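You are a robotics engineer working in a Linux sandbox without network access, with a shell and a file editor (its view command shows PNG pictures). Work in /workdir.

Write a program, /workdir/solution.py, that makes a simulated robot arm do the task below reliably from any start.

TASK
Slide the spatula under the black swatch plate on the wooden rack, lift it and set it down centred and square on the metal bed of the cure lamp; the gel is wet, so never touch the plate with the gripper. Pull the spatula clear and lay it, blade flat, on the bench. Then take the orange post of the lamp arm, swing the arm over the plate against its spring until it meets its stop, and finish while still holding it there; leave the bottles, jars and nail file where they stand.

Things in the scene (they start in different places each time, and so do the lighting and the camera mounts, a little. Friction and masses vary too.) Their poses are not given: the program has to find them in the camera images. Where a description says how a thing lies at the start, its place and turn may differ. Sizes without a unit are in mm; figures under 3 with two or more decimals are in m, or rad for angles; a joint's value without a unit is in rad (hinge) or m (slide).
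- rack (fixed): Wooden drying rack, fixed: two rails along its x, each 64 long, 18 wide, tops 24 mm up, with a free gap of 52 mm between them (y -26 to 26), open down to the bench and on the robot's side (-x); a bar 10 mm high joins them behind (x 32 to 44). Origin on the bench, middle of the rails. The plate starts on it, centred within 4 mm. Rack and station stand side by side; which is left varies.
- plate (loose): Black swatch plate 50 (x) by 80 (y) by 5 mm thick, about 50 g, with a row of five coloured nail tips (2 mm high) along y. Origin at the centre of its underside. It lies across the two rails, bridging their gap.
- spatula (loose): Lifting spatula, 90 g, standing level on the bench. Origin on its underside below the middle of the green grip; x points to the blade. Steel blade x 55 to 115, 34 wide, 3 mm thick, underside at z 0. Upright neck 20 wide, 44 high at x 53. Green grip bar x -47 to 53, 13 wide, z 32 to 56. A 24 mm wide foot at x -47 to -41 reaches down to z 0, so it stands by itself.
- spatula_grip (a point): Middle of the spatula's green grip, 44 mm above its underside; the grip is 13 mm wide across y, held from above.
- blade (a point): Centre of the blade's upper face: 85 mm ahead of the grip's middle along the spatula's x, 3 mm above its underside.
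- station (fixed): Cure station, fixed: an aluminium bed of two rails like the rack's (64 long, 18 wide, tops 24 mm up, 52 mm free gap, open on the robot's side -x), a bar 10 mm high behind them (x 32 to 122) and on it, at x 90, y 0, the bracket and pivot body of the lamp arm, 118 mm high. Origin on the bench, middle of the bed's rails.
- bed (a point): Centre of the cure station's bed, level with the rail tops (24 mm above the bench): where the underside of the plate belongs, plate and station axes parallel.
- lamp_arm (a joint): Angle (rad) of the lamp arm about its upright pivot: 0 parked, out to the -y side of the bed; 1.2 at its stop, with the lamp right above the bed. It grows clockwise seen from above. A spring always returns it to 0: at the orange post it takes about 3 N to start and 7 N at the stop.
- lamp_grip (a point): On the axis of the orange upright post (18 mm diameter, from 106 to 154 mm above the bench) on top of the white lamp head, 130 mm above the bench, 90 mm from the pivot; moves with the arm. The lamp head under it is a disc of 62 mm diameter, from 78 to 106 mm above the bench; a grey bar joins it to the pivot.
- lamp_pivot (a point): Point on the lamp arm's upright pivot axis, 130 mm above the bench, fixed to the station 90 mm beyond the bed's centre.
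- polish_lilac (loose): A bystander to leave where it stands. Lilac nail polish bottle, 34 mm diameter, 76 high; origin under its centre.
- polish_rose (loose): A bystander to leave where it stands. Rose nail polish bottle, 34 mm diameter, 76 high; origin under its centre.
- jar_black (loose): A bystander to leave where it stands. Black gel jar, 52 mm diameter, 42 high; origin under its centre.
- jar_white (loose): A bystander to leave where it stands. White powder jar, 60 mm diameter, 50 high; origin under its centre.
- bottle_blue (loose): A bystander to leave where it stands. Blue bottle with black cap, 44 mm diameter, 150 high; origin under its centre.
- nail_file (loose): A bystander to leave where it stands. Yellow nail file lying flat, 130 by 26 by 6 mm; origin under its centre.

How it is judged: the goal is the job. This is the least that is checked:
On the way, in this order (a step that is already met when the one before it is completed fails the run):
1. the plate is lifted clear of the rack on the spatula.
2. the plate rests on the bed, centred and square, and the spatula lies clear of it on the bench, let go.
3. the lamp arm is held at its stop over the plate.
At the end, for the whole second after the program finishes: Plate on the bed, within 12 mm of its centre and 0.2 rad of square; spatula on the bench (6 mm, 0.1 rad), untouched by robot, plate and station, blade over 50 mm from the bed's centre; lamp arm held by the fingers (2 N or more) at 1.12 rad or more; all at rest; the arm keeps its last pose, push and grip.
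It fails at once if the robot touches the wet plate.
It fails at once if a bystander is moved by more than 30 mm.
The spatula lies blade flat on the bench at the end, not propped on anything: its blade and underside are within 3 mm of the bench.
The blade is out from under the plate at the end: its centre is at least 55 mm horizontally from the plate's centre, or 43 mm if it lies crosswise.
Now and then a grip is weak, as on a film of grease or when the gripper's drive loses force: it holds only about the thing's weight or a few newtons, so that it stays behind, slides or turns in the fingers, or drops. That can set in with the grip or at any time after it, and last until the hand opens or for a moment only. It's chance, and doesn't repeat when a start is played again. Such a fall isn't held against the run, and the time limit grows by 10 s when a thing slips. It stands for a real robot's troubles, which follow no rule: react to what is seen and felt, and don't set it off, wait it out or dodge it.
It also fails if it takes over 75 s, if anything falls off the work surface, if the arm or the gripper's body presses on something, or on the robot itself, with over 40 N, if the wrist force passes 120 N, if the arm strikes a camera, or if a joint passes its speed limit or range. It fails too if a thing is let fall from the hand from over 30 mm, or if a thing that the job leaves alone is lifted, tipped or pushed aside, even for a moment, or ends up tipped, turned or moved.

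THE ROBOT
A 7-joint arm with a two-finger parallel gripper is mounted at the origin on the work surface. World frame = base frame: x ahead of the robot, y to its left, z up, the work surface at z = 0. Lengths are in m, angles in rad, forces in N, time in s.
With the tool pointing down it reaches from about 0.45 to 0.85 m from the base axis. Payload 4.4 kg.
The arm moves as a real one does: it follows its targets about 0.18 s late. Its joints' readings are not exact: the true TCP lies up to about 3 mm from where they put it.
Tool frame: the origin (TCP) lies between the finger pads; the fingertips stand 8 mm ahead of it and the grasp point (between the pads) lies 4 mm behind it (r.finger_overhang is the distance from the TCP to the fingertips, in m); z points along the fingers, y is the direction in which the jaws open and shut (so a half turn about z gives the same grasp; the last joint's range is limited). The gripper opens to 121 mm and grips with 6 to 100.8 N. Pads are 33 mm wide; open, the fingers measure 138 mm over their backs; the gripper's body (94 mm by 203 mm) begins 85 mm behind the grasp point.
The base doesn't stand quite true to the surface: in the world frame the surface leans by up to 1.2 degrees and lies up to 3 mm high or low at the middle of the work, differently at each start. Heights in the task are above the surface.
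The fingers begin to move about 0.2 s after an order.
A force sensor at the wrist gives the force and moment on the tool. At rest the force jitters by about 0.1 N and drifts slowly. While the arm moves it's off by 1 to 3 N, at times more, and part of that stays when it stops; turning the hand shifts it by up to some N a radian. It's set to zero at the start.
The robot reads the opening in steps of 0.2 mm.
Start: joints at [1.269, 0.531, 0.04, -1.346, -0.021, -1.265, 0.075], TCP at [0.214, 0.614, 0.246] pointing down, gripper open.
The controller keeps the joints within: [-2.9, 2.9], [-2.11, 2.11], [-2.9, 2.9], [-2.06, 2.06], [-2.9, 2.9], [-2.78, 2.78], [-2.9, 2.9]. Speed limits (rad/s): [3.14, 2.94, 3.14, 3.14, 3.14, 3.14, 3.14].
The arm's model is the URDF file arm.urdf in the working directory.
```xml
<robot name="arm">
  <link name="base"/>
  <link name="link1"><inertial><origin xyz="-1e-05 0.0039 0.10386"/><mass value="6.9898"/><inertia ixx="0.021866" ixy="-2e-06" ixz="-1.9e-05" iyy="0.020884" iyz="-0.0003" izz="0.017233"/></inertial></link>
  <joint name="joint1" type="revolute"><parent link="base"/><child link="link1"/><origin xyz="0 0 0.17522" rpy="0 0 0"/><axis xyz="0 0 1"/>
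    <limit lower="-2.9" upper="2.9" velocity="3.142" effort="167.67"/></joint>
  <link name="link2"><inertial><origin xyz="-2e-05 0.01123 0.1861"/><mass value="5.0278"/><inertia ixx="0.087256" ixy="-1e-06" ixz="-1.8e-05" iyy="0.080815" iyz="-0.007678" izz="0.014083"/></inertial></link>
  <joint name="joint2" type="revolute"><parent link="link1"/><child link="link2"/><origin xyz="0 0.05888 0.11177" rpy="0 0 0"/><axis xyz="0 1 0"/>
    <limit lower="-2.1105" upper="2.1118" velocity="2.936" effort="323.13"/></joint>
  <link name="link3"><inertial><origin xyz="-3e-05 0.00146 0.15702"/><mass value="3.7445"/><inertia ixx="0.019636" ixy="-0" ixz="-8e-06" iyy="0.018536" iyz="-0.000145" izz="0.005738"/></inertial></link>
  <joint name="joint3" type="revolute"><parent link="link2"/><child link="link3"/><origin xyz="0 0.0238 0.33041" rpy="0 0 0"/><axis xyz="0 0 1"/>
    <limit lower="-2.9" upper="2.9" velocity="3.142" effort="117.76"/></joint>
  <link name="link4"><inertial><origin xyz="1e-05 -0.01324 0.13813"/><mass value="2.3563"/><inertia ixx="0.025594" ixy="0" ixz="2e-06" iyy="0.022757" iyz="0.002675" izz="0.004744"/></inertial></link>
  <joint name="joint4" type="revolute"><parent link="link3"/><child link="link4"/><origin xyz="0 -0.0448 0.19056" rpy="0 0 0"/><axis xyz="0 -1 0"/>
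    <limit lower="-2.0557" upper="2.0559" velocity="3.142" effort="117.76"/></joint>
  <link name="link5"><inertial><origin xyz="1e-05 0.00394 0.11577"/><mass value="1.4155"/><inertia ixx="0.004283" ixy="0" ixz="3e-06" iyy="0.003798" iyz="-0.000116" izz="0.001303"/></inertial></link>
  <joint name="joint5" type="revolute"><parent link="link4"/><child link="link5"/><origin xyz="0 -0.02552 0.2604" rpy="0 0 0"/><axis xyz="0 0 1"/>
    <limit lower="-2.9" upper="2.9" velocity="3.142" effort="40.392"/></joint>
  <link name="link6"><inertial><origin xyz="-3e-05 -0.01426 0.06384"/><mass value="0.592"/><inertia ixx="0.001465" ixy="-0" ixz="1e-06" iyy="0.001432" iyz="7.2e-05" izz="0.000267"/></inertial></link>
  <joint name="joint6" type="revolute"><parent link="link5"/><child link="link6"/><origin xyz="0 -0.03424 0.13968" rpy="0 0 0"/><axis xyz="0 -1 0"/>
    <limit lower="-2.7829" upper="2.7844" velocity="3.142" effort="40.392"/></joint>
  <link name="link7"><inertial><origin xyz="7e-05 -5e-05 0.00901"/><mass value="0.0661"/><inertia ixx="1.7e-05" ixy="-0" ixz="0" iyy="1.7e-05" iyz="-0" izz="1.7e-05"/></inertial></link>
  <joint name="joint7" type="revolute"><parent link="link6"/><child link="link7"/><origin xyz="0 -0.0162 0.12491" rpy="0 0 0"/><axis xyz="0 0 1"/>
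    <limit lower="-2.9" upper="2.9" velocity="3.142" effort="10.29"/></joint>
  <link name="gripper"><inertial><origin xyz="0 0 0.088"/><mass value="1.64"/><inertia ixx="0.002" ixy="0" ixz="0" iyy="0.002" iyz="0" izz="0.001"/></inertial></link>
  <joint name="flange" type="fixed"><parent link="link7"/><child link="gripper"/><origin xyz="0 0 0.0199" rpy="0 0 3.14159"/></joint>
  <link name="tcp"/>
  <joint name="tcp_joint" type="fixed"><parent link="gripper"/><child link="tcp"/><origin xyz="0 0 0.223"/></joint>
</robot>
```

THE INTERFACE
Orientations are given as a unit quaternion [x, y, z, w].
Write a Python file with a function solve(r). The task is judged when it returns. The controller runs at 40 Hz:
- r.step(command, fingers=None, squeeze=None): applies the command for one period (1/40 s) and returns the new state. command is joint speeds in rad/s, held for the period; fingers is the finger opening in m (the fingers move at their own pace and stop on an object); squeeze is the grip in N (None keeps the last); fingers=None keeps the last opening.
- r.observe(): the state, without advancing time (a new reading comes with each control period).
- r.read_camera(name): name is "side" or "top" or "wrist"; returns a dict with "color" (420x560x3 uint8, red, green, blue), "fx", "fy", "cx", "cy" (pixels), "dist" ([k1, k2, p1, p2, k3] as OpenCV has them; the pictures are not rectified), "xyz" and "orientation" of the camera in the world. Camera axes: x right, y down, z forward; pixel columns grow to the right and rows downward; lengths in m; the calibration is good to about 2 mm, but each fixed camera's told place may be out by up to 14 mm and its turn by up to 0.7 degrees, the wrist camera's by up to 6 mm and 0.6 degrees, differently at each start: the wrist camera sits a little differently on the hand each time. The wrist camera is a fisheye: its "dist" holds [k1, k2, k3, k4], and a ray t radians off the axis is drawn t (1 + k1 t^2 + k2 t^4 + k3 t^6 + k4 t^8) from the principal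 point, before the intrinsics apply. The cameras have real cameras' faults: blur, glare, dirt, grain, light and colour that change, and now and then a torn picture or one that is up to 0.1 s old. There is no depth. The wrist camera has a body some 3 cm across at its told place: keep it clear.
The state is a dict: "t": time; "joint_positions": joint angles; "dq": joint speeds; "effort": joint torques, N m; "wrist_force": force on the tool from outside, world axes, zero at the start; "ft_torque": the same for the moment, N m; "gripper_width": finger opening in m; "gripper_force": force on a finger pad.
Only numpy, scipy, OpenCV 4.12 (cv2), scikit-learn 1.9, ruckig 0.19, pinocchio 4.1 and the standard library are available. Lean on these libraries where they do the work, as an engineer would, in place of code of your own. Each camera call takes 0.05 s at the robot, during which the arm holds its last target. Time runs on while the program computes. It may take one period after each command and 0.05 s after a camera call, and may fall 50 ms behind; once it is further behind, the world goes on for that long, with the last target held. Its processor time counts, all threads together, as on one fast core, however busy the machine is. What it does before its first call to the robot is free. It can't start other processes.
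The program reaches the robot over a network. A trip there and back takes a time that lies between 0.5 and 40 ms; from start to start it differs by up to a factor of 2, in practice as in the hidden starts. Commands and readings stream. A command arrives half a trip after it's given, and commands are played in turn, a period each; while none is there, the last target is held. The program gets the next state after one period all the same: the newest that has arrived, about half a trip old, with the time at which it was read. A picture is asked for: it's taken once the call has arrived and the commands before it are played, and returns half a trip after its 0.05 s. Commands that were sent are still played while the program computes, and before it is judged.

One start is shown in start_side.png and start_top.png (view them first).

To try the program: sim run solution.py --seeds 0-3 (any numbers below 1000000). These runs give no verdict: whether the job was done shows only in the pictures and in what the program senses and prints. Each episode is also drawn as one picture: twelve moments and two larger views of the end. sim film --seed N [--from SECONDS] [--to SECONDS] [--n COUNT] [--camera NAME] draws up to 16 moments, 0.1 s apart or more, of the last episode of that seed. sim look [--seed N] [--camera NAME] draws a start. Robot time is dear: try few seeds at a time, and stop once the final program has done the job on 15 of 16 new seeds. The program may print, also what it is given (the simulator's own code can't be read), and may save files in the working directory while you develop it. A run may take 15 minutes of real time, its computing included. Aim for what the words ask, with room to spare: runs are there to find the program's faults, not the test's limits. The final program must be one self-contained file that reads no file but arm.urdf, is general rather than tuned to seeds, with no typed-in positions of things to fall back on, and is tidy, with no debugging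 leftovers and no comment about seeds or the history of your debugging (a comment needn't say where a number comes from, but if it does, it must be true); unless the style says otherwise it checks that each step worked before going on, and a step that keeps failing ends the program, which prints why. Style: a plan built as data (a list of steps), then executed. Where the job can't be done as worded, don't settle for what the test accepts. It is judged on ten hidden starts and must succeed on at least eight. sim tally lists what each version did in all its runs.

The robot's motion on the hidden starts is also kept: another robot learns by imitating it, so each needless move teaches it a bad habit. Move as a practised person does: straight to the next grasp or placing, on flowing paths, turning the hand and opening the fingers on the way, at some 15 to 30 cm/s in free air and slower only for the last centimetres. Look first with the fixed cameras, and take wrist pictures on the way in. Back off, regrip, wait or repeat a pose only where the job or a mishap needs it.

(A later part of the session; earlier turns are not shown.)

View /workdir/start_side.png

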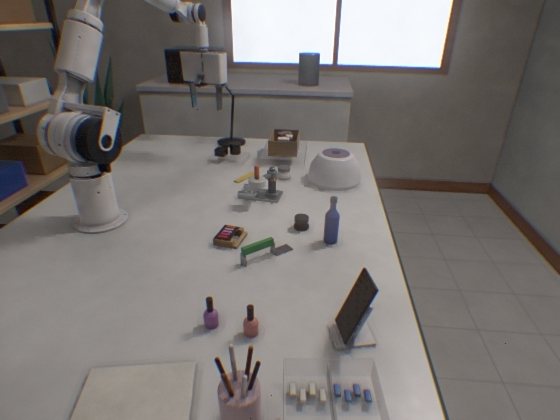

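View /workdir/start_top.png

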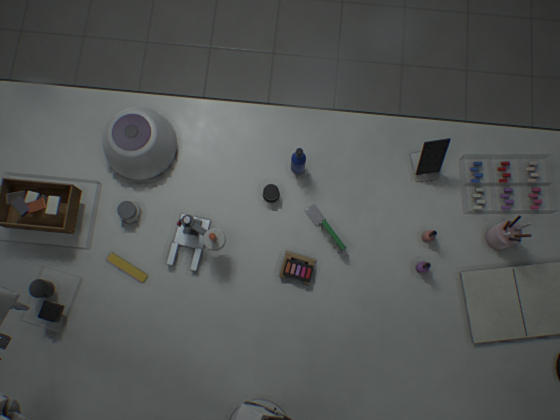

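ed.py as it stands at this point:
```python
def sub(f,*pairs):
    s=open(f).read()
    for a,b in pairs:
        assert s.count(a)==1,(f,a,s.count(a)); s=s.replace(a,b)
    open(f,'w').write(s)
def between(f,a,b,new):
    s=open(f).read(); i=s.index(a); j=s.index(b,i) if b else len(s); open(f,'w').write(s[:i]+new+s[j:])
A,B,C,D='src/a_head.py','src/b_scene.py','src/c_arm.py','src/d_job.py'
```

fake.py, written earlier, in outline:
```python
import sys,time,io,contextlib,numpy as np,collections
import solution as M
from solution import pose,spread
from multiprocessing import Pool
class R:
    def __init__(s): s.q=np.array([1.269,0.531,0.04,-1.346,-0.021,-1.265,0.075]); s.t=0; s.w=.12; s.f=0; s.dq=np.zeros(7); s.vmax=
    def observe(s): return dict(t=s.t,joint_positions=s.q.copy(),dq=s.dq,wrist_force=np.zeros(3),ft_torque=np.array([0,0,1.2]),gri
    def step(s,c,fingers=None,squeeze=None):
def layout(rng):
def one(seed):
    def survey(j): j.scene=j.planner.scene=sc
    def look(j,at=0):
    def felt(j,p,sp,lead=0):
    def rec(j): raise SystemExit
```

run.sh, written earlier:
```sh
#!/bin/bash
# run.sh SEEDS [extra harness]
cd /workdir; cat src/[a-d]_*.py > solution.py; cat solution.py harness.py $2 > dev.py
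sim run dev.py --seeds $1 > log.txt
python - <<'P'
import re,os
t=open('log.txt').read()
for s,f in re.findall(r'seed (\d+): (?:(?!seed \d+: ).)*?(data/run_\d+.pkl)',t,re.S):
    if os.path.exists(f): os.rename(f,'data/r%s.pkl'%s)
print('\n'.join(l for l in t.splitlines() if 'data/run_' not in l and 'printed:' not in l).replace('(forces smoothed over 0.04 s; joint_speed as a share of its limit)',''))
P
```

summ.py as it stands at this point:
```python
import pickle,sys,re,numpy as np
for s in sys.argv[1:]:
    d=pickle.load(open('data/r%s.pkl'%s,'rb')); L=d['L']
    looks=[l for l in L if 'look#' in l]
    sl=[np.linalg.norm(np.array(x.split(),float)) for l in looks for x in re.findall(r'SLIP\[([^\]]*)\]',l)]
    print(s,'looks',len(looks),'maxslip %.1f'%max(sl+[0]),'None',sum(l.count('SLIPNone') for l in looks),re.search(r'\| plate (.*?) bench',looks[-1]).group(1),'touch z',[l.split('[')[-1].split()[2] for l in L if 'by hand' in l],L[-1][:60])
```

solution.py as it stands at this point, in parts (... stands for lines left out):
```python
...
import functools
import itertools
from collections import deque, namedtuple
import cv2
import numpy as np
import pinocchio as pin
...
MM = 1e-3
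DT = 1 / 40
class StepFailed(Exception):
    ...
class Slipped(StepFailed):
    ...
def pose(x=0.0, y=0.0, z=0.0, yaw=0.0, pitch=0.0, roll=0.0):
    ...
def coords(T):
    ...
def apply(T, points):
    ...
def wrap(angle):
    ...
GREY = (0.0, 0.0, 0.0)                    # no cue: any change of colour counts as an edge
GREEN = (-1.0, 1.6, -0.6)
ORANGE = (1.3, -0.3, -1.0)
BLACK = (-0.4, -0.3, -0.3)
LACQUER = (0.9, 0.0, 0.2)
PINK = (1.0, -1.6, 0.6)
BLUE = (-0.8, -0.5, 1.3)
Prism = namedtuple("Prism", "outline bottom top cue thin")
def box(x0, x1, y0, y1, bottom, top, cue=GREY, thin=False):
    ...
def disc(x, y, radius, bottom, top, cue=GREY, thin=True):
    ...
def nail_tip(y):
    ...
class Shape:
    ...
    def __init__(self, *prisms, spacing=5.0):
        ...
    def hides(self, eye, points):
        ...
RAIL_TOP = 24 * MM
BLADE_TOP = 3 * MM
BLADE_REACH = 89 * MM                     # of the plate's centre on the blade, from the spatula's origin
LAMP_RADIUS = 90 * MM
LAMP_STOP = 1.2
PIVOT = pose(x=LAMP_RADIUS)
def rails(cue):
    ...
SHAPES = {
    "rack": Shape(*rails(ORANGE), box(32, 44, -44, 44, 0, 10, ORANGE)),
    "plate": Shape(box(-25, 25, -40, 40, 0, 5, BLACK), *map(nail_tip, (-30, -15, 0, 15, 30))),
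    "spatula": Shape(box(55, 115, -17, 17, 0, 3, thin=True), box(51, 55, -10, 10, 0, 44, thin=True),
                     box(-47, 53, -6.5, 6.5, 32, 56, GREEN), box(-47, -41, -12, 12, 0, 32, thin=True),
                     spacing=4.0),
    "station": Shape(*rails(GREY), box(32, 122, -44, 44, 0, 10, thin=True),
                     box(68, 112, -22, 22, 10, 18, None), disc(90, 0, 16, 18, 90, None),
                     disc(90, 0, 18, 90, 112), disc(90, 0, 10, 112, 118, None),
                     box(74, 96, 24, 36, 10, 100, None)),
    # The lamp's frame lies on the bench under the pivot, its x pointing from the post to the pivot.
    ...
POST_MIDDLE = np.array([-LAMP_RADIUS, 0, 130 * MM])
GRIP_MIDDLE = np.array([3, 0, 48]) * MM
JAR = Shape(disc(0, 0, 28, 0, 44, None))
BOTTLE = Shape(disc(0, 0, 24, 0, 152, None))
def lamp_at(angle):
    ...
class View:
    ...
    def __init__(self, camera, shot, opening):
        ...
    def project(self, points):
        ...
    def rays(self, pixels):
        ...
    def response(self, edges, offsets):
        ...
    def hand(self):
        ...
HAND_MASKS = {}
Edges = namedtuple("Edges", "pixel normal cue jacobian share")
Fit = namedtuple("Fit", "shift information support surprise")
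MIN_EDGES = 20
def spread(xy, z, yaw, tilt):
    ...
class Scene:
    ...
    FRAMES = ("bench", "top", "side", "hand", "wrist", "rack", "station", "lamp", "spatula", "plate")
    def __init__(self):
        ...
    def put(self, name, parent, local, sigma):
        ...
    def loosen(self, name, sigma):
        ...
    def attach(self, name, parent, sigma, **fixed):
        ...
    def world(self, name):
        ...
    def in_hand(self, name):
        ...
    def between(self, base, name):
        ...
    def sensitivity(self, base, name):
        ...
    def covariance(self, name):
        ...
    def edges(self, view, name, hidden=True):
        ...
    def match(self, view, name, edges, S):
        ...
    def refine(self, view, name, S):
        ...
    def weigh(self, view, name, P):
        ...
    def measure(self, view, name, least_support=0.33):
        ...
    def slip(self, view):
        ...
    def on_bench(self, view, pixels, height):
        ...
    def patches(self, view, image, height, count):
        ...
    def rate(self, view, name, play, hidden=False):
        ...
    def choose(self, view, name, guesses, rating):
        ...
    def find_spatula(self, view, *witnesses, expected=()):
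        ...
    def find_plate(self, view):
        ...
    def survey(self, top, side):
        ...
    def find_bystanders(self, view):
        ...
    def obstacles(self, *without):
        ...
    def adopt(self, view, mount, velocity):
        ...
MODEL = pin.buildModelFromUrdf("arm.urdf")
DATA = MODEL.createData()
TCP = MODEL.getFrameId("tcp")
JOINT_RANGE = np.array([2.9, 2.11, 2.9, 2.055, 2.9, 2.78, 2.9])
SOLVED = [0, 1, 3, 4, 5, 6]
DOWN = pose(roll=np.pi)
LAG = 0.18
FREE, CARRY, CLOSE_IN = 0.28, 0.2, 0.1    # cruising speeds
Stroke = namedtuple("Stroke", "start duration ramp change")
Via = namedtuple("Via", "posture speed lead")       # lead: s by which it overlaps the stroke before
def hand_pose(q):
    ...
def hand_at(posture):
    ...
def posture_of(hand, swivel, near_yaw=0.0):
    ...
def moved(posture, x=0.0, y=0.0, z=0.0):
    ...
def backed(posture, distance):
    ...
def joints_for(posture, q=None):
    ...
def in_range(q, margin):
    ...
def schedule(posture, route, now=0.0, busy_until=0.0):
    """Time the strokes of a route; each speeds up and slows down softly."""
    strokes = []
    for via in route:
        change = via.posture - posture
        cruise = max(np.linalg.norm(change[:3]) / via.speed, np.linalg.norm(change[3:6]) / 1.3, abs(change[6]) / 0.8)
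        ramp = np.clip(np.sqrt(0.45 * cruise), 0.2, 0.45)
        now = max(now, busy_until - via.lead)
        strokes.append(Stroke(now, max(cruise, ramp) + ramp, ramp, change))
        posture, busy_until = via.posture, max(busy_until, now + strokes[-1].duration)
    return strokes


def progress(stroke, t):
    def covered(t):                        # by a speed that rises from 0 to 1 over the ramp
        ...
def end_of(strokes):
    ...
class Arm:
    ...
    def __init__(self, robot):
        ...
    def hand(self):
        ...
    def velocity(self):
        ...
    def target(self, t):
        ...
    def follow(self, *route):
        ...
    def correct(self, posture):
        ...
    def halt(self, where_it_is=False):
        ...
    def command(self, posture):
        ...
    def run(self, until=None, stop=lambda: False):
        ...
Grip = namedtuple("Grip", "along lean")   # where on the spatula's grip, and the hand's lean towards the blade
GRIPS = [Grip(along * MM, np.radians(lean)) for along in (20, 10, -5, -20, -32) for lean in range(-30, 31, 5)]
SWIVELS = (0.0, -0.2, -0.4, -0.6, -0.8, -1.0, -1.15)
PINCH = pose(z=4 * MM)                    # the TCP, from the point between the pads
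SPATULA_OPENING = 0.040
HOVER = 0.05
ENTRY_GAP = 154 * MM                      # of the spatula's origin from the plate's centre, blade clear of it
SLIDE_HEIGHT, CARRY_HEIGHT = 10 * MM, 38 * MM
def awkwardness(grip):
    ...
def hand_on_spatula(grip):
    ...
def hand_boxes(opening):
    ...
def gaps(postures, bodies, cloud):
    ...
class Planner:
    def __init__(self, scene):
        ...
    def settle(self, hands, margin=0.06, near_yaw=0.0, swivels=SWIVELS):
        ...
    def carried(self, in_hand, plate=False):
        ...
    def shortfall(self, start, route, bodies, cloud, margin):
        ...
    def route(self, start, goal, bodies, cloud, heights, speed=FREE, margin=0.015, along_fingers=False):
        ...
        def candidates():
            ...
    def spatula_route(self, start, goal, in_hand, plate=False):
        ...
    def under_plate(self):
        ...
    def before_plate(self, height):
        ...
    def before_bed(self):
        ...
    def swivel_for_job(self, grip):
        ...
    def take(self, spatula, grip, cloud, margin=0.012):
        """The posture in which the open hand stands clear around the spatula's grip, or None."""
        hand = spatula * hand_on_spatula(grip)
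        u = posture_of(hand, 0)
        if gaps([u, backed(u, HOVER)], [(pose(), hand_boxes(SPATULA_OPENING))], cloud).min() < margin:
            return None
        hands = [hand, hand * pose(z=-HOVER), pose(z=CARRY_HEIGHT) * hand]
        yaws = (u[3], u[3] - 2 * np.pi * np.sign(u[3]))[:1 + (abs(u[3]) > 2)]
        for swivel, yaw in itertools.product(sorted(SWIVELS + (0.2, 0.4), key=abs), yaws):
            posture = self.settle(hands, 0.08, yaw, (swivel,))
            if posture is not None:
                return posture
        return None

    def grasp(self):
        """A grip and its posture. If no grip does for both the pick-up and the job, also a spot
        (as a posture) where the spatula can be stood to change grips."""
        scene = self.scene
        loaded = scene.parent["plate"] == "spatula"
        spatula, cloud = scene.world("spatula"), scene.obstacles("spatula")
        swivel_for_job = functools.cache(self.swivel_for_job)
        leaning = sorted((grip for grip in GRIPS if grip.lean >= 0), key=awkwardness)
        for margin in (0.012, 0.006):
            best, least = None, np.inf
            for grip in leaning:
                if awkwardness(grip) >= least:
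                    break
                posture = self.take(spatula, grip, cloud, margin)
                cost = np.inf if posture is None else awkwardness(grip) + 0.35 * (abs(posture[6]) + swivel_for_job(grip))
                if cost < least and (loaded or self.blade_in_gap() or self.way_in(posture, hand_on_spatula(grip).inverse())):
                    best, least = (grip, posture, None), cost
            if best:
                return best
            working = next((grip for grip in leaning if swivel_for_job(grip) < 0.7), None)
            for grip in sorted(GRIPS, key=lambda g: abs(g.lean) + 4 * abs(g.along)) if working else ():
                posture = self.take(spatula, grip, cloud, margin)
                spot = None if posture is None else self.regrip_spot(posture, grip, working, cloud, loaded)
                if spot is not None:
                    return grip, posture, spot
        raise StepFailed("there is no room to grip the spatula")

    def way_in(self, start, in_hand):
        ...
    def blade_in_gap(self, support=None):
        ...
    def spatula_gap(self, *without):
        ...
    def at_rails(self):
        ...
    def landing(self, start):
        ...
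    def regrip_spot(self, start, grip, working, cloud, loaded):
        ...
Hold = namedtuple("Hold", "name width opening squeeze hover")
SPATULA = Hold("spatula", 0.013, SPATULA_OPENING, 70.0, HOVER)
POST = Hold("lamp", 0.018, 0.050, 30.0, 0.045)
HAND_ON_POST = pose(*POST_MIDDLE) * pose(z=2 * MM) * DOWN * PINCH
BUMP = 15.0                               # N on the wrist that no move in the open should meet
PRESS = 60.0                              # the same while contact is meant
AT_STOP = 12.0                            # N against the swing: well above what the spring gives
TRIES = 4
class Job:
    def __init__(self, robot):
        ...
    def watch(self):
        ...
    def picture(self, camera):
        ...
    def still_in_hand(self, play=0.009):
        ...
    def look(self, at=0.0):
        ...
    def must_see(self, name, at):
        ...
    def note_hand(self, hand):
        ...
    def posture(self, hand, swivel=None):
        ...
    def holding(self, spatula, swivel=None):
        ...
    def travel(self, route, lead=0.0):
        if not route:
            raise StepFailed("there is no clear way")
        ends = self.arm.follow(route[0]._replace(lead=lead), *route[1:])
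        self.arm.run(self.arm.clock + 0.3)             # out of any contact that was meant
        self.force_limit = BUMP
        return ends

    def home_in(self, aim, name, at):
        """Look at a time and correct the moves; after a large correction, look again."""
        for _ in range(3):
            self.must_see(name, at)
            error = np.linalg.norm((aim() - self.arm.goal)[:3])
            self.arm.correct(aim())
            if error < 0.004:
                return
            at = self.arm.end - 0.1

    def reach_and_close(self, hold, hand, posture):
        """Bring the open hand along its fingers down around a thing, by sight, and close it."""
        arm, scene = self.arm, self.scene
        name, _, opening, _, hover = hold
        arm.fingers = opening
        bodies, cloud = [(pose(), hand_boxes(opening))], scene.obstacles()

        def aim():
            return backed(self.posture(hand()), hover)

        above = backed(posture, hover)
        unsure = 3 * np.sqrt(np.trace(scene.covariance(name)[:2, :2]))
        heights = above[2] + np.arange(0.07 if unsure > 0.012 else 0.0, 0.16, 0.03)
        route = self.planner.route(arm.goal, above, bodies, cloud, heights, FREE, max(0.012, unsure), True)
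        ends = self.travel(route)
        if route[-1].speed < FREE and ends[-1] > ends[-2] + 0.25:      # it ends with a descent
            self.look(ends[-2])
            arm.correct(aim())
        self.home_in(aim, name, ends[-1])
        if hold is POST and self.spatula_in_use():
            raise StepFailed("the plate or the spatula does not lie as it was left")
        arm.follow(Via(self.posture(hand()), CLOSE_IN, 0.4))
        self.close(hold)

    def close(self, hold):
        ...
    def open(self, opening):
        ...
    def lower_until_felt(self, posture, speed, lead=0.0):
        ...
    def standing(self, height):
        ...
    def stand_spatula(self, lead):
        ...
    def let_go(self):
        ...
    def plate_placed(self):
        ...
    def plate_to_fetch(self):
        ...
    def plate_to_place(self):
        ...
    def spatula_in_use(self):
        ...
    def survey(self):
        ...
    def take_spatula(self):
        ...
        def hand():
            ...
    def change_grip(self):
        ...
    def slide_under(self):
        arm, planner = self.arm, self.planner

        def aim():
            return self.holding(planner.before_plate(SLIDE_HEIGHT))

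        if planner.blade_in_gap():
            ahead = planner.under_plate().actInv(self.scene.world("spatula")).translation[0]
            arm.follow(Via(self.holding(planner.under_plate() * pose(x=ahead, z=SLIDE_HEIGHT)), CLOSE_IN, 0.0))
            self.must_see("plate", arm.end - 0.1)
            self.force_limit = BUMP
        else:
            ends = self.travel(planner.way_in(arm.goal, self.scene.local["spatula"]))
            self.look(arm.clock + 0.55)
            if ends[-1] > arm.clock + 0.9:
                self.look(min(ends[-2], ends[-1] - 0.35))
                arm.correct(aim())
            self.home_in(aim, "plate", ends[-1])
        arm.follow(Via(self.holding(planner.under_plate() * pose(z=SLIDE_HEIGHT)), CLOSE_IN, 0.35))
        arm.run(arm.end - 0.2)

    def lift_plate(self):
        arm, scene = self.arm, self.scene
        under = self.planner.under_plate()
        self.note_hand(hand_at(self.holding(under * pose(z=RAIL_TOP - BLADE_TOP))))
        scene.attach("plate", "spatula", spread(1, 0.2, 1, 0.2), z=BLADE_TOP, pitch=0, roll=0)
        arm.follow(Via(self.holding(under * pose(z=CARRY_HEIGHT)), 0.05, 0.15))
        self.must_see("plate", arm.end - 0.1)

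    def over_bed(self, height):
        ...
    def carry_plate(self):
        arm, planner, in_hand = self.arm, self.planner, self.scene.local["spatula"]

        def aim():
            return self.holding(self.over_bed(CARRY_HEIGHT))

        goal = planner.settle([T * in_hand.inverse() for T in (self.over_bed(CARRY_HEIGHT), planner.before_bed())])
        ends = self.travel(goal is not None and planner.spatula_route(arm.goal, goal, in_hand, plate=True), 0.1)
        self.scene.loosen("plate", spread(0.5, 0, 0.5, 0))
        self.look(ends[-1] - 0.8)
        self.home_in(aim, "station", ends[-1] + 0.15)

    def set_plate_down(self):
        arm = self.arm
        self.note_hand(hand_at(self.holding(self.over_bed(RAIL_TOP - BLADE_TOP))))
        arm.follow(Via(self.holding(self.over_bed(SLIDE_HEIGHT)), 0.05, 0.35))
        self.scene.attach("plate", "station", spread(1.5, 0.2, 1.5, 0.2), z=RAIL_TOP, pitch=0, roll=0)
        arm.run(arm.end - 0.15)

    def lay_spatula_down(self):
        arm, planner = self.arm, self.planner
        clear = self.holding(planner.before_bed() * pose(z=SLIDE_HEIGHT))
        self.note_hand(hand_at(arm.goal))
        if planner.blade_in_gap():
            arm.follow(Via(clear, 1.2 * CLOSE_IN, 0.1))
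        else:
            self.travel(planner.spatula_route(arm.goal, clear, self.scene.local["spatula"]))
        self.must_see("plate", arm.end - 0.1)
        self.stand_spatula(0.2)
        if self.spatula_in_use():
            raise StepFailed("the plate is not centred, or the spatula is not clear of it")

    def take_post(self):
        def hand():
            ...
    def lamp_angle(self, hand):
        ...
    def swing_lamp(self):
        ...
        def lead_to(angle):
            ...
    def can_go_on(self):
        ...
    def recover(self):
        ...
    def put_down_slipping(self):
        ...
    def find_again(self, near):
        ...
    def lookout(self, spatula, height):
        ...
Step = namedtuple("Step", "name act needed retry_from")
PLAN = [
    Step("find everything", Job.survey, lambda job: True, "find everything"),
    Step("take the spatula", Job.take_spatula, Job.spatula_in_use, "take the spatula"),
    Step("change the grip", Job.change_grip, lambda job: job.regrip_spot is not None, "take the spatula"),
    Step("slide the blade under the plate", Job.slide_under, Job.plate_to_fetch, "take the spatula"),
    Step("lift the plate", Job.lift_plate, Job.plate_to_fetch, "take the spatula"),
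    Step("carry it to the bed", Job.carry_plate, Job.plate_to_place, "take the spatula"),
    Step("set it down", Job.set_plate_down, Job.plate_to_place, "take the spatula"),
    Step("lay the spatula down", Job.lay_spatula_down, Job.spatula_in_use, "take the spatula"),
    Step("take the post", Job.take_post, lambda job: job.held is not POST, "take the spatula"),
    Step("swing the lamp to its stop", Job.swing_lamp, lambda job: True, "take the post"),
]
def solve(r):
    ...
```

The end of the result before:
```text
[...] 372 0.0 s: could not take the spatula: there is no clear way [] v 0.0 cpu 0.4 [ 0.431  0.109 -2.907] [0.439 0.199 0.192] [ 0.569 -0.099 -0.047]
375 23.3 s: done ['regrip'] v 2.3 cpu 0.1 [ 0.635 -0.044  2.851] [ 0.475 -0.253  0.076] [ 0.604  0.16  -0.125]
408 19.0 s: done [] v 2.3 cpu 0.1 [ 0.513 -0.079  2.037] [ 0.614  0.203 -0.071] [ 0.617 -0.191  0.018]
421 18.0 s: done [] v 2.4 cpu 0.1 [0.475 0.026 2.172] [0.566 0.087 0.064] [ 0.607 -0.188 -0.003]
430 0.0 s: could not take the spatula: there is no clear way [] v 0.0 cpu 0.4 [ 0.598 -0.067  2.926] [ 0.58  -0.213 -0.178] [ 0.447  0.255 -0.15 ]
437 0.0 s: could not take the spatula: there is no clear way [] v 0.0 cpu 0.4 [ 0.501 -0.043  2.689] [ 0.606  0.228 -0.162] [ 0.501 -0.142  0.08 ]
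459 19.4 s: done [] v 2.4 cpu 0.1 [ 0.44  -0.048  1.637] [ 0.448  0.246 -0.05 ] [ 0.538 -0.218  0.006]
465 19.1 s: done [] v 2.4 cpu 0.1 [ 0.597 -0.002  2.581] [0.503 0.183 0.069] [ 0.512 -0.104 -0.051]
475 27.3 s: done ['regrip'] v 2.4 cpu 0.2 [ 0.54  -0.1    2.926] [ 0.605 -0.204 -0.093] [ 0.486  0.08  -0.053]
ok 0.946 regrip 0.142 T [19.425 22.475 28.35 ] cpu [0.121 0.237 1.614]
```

```bash
cd /workdir; python - <<'E'
from ed import *
sub(C,('hands = [hand, hand * pose(z=-HOVER), pose(z=CARRY_HEIGHT) * hand]','hands = [hand, hand * pose(z=-0.17), pose(z=CARRY_HEIGHT) * hand]'),
('''            working = next((grip for grip in leaning if swivel_for_job(grip) < 0.7), None)
            for grip in sorted(GRIPS, key=lambda g: abs(g.lean) + 4 * abs(g.along)) if working else ():
''','''            working = min(leaning[:12], key=lambda g: awkwardness(g) + 0.35 * swivel_for_job(g))
            for grip in sorted(GRIPS, key=lambda g: abs(g.lean) + 4 * abs(g.along)):
'''),
('''        cruise = max(np.linalg.norm(change[:3]) / via.speed, np.linalg.norm(change[3:6]) / 1.3, abs(change[6]) / 0.8)
''','''        turning = np.hypot(np.linalg.norm(change[3:6]) / 1.3, change[6] / 0.7)
        cruise = max(np.linalg.norm(change[:3]) / via.speed, turning)
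'''))
E
cat src/[a-d]_*.py > solution.py; OMP_NUM_THREADS=1 OPENBLAS_NUM_THREADS=1 python fake.py 800
```

```text
54 0.0 s: could not take the spatula: there is no room to grip the spatula [] v 0.0 cpu 0.0 [ 0.624 -0.007  1.33 ] [ 0.517 -0.185  0.07 ] [0.454 0.077 0.179]
76 0.0 s: could not take the spatula: there is no room to grip the spatula [] v 0.0 cpu 0.0 [ 0.632 -0.072 -0.944] [ 0.567  0.267 -0.177] [ 0.489 -0.196  0.026]
113 25.2 s: done ['regrip'] v 2.4 cpu 0.4 [ 0.573 -0.003  0.716] [ 0.62  -0.192 -0.001] [ 0.462  0.152 -0.191]
314 0.0 s: could not take the spatula: there is no room to grip the spatula [] v 0.0 cpu 1.5 [0.476 0.105 0.171] [ 0.538 -0.213 -0.155] [ 0.481  0.21  -0.102]
348 0.0 s: could not take the spatula: there is no room to grip the spatula [] v 0.0 cpu 0.0 [ 0.58  -0.001 -0.596] [ 0.437 -0.193 -0.089] [ 0.555  0.114 -0.095]
355 24.4 s: done ['regrip'] v 2.4 cpu 0.2 [0.508 0.073 2.912] [ 0.486 -0.266  0.021] [0.473 0.22  0.179]
365 0.0 s: could not take the spatula: there is no room to grip the spatula [] v 0.0 cpu 1.7 [ 0.435  0.099 -0.037] [ 0.469 -0.223  0.069] [0.442 0.186 0.09 ]
375 23.5 s: done ['regrip'] v 2.3 cpu 0.2 [ 0.635 -0.044  2.851] [ 0.475 -0.253  0.076] [ 0.604  0.16  -0.125]
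465 19.3 s: done [] v 2.4 cpu 0.1 [ 0.597 -0.002  2.581] [0.503 0.183 0.069] [ 0.512 -0.104 -0.051]
475 27.9 s: done ['regrip'] v 2.4 cpu 0.3 [ 0.54  -0.1    2.926] [ 0.605 -0.204 -0.093] [ 0.486  0.08  -0.053]
487 19.9 s: done [] v 2.4 cpu 0.1 [ 0.594 -0.123  2.51 ] [ 0.507  0.117 -0.127] [ 0.522 -0.236  0.033]
603 23.3 s: done ['regrip'] v 2.4 cpu 0.4 [ 0.524 -0.012  2.547] [ 0.584 -0.136 -0.073] [ 0.552  0.15  -0.024]
614 24.0 s: done ['regrip'] v 2.4 cpu 0.2 [ 0.49  -0.039  2.8  ] [ 0.477 -0.245  0.048] [0.438 0.11  0.137]
620 25.5 s: done ['regrip'] v 2.4 cpu 0.2 [ 0.611  0.079 -2.745] [ 0.576 -0.246  0.077] [ 0.53   0.213 -0.059]
655 0.0 s: could not take the spatula: there is no room to grip the spatula [] v 0.0 cpu 0.0 [ 0.495  0.109 -0.116] [ 0.45  -0.206 -0.144] [ 0.46   0.233 -0.137]
710 21.2 s: done ['regrip'] v 2.4 cpu 0.2 [ 0.439 -0.085  0.739] [ 0.515 -0.205 -0.168] [0.447 0.062 0.013]
740 0.0 s: could not take the spatula: there is no room to grip the spatula [] v 0.0 cpu 1.5 [ 0.536  0.117 -2.161] [ 0.581 -0.198  0.011] [0.485 0.217 0.097]
780 22.7 s: done ['regrip'] v 2.4 cpu 0.2 [ 0.58  -0.079  2.159] [0.544 0.186 0.172] [ 0.458 -0.108 -0.186]
ok 0.99125 regrip 0.1725 T [19.65  23.177 27.95 ] cpu [0.124 0.233 1.699]
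```

```bash
cd /workdir; cat > t5.py <<'E'
from fake import *
st=R.step
def step(s,c,**k):
    o=st(s,c,**k)
    if abs(c).max()>2.3 and not getattr(s,'said',0): s.said=1; print('  t %.1f'%s.t,'dq',c,'q',s.q)
    return o
R.step=step
for s in (113,355,465,487,603,710,780): print(s); one(s)
E
python t5.py
cat > prof.py <<'E'
import pickle,sys,numpy as np,cv2,solution as M
rows=[]
for s in sys.argv[1:]:
    d=pickle.load(open('data/r%s.pkl'%s,'rb')); t=np.array([x['t'] for _,x in d['S']]); P=np.array([M.hand_pose(x['joint_positions']).translation for _,x in d['S']])
    v=np.linalg.norm(P[2:]-P[:-2],axis=1)/np.maximum(t[2:]-t[:-2],.02); im=np.full((260,1500,3),255,'u1')
    for y in(.1,.2,.3): cv2.line(im,(0,int(250-y*600)),(1500,int(250-y*600)),(220,220,220))
    cv2.polylines(im,[np.c_[t[1:-1]*58,250-v*600].astype('i4')],False,(200,0,0)); cv2.polylines(im,[np.c_[t*58,250-P[:,2]*900].astype('i4')],False,(0,160,0))
    for l in d['L']:
        if '==' in l: x=int(float(l.split()[0])*58); cv2.line(im,(x,0),(x,260),(0,0,255)); cv2.putText(im,l.split()[2],(x+2,12),0,.45,(0,0,0))
    for c,_,x,_ in d['V']: cv2.circle(im,(int(x['t']*58),255),3,(0,0,0),-1)
    rows.append(im)
cv2.imwrite('m.png',np.vstack(rows))
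E
./run.sh 100-103 | grep -v drawn; python summ.py 100 101 102 103; python prof.py 100 101 102 103
```

View /workdir/m.png

```text
113
355
465
487
603
710
780
seed 100: ran (22.01 s, 0.24 s of it while the program computed)
  peaks : {'wrist_N': 11.35, 'joint_speed': 0.49}
    20.7 s: done
seed 101: ran (25.33 s, 0.28 s of it while the program computed)
  peaks : {'wrist_N': 10.54, 'joint_speed': 0.49}
    24.0 s: done
seed 102: ran (23.96 s, 0.28 s of it while the program computed)
  peaks : {'wrist_N': 13.99, 'joint_speed': 0.52}
    22.6 s: done
seed 103: ran (24.21 s, 0.28 s of it while the program computed)
  peaks : {'wrist_N': 18.78, 'joint_speed': 0.41}
    22.9 s: done
4 run
100 looks 9 maxslip 3.1 None 0 sta [ 0.4 -1.2 -0.1] touch z ['0.3'] 20.70 end F [ 4.7 -8.5  1.7] 29.966264963150024 0.0174789999
101 looks 11 maxslip 3.8 None 0 sta [-0.7  0.6 -0.2] touch z ['-2.4'] 24.02 end F [  1.3 -10.6  -2. ] 29.9980366230011 0.017478999
102 looks 11 maxslip 4.0 None 0 sta [ 2.4 -0.6  0.4] touch z ['-1.3'] 22.65 end F [ -0.6 -10.5  -0.2] 30.01742014690535 0.01747899
103 looks 11 maxslip 2.8 None 0 sta [-0.8  1.4 -0.2] touch z ['-1.3'] 22.90 end F [  3.3 -12.6   1.6] 29.98709946870804 0.01747899
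```

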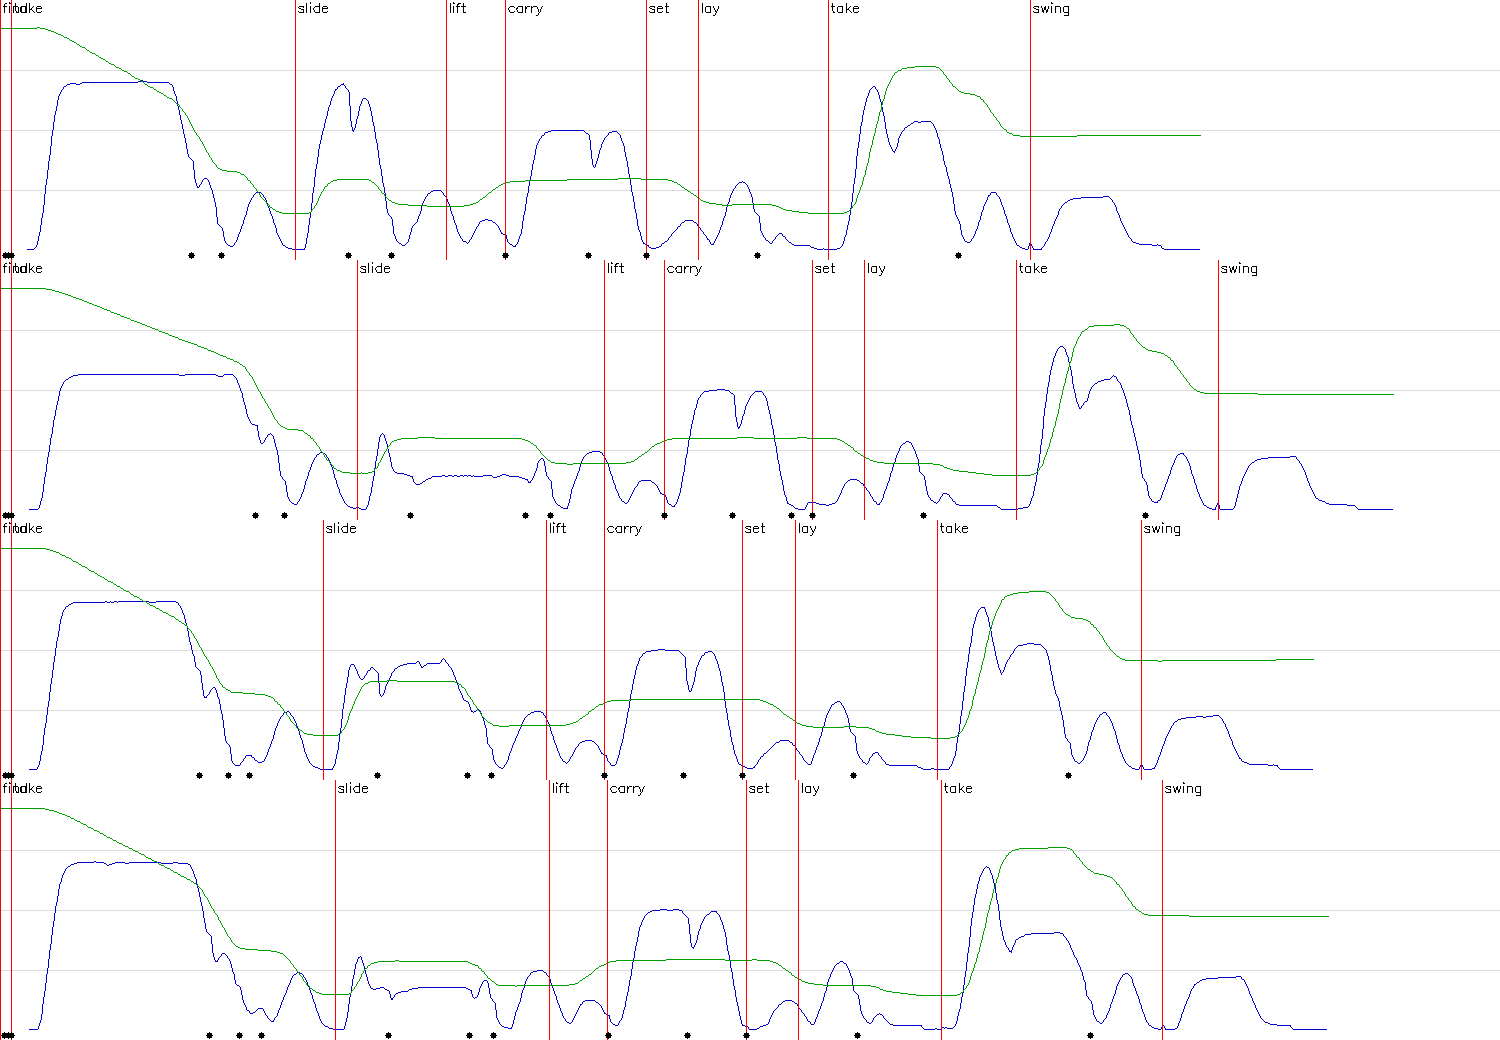

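```bash
cd /workdir; sed -i "s/'q',s.q)/'q',s.q,file=sys.stderr)/" t5.py; python t5.py 2>&1; python - <<'E'
from ed import *
sub(D,('''    def home_in(self, aim, name, at):''','''    def home_in(self, aim, name, at, large=0.005):'''),('if error < 0.004:','if error < large:'),
('''        if route[-1].speed < FREE and ends[-1] > ends[-2] + 0.25:      # it ends with a descent
            self.look(ends[-2])
            arm.correct(aim())
        self.home_in(aim, name, ends[-1])
''','''        if unsure > 0.012:
            self.look(min(ends[-2] + 0.05, ends[-1] - 0.4) if route[-1].speed < FREE else ends[-1] - 0.4)
            arm.correct(aim())
        self.home_in(aim, name, ends[-1] - 0.22, 0.007)
'''),
('arm.follow(Via(self.posture(hand()), CLOSE_IN, 0.4))','arm.follow(Via(self.posture(hand()), CLOSE_IN, 0.5))'),
('''            if ends[-1] > arm.clock + 0.9:
                self.look(min(ends[-2], ends[-1] - 0.35))
                arm.correct(aim())
            self.home_in(aim, "plate", ends[-1])
''','''            if ends[-1] > arm.clock + 0.9:
                self.look(min(ends[-2], ends[-1] - 0.45))
                arm.correct(aim())
            self.home_in(aim, "plate", ends[-1] - 0.1)
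'''),
('''CLOSE_IN, 0.35))
        arm.run(arm.end - 0.2)''','''CLOSE_IN, 0.4))
        arm.run(arm.end - 0.3)'''),
('''0.05, 0.15))
        self.must_see("plate", arm.end - 0.1)''','''0.06, 0.3))
        self.must_see("plate", arm.end - 0.15)'''),
('plate=True), 0.1)','plate=True), 0.15)'),
('''        arm.run(arm.end - 0.15)

    def lay''','''        arm.run(arm.end - 0.22)

    def lay'''),('Via(clear, 1.2 * CLOSE_IN, 0.1)','Via(clear, 1.2 * CLOSE_IN, 0.22)'),
('self.home_in(aim, "station", ends[-1] + 0.15)','self.home_in(aim, "station", ends[-1] + 0.1, 0.004)'))
E
./run.sh 104-109 | grep -v drawn; python summ.py 104 105 106 107 108 109; python prof.py 104 105 106 107
```

View /workdir/m.png

```text
  t 8.5 dq [ 1.088 -0.237  0.    -0.246 -1.762  0.656  2.4  ] q [-0.368  0.566 -0.    -1.916  0.367 -0.693 -1.854]
  t 8.5 dq [ 1.101 -0.305  0.274 -0.082 -1.502  1.057  2.368] q [ 0.12   0.63  -0.531 -2.002  0.823 -0.757 -2.206]
  t 4.9 dq [ 0.233 -0.127  0.227 -0.223 -1.199 -0.133  2.313] q [ 0.68   0.667 -0.568 -1.937  0.147 -0.41  -2.326]
  t 5.2 dq [ 0.292 -0.159  0.163 -0.116 -1.085 -0.425  2.355] q [ 0.324  0.558 -0.375 -1.96  -0.144 -0.418 -2.195]
  t 8.8 dq [ 0.677 -0.28   0.454 -0.118 -1.68   0.761  2.313] q [-0.111  0.572 -0.275 -1.986  0.658 -0.686 -2.003]
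  t 6.7 dq [ 0.534  0.035  0.412 -0.06  -1.794  0.126  2.318] q [ 0.179  0.664 -0.531 -1.986  0.298 -0.625 -1.541]
  t 7.8 dq [ 0.436  0.015  0.179  0.331 -2.022  0.017  2.4  ] q [ 0.105  0.593 -0.179 -1.928  0.792 -0.506 -1.483]
113
355
465
487
603
710
780
seed 104: ran (43.09 s, 9.43 s of it while the program computed)
  peaks : {'wrist_N': 28.06, 'joint_speed': 0.32}
    14.6 s: could not set it down: the hand met something
    20.8 s: could not set it down: the spatula or the plate is not lying where it can be taken up
    21.8 s: could not take the spatula: there is no room to grip the spatula
    34.2 s: could not take the spatula: the fingers did not close on the spatula
    38.6 s: could not take the spatula: the spatula or the plate is not lying where it can be taken up
    41.6 s: could not take the spatula: the spatula or the plate is not lying where it can be taken up
    giving up: 'take the spatula' failed 4 times
seed 105: ran (23.93 s, 0.32 s of it while the program computed)
  peaks : {'wrist_N': 16.36, 'joint_speed': 0.49}
    13.8 s: could not lay the spatula down: the hand met something
    22.6 s: done
seed 106: ran (21.08 s, 0.24 s of it while the program computed)
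  peaks : {'wrist_N': 16.13, 'joint_speed': 0.49}
    19.8 s: done
seed 107: ran (21.78 s, 0.26 s of it while the program computed)
  peaks : {'wrist_N': 12.43, 'joint_speed': 0.49}
    20.5 s: done
seed 108: ran (24.29 s, 0.33 s of it while the program computed)
  peaks : {'wrist_N': 11.33, 'joint_speed': 0.49}
    13.4 s: could not lay the spatula down: the grip gave way
    23.0 s: done
seed 109: ran (23.27 s, 0.27 s of it while the program computed)
  peaks : {'wrist_N': 14.0, 'joint_speed': 0.48}
    22.0 s: done
6 run
104 looks 9 maxslip 1.7 None 0 sta [-0.1 -2.   0. ] touch z [] 41.65 end F [-0.2 -0.3 -0.1] 0.0 0.039952
105 looks 11 maxslip 9.2 None 0 sta [ 1.3 -2.  -0.7] touch z ['2.6'] 22.62 end F [-1.6 -9.7  1.9] 29.996936917304993 0.0174789999
106 looks 9 maxslip 2.6 None 0 sta [-0.9  0.7  0.2] touch z ['-0.4'] 19.77 end F [ 1.5 -9.6  3.3] 30.000014305114746 0.0174789999
107 looks 10 maxslip 1.8 None 0 sta [ 0.2 -1.  -0.3] touch z ['0.6'] 20.48 end F [  1.1 -10.   -0.1] 29.99092608690262 0.01747899
108 looks 9 maxslip 5.2 None 0 sta [ 2.3 -1.5 -0.2] touch z ['-2.8'] 22.98 end F [ -0.3 -11.2  -3.2] 29.99863028526306 0.01747899
109 looks 10 maxslip 0.8 None 0 sta [-0.2  2.5 -0.2] touch z ['-1.3'] 21.97 end F [ 2.6 -8.3 -0.4] 30.000358521938324 0.0174789999
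```

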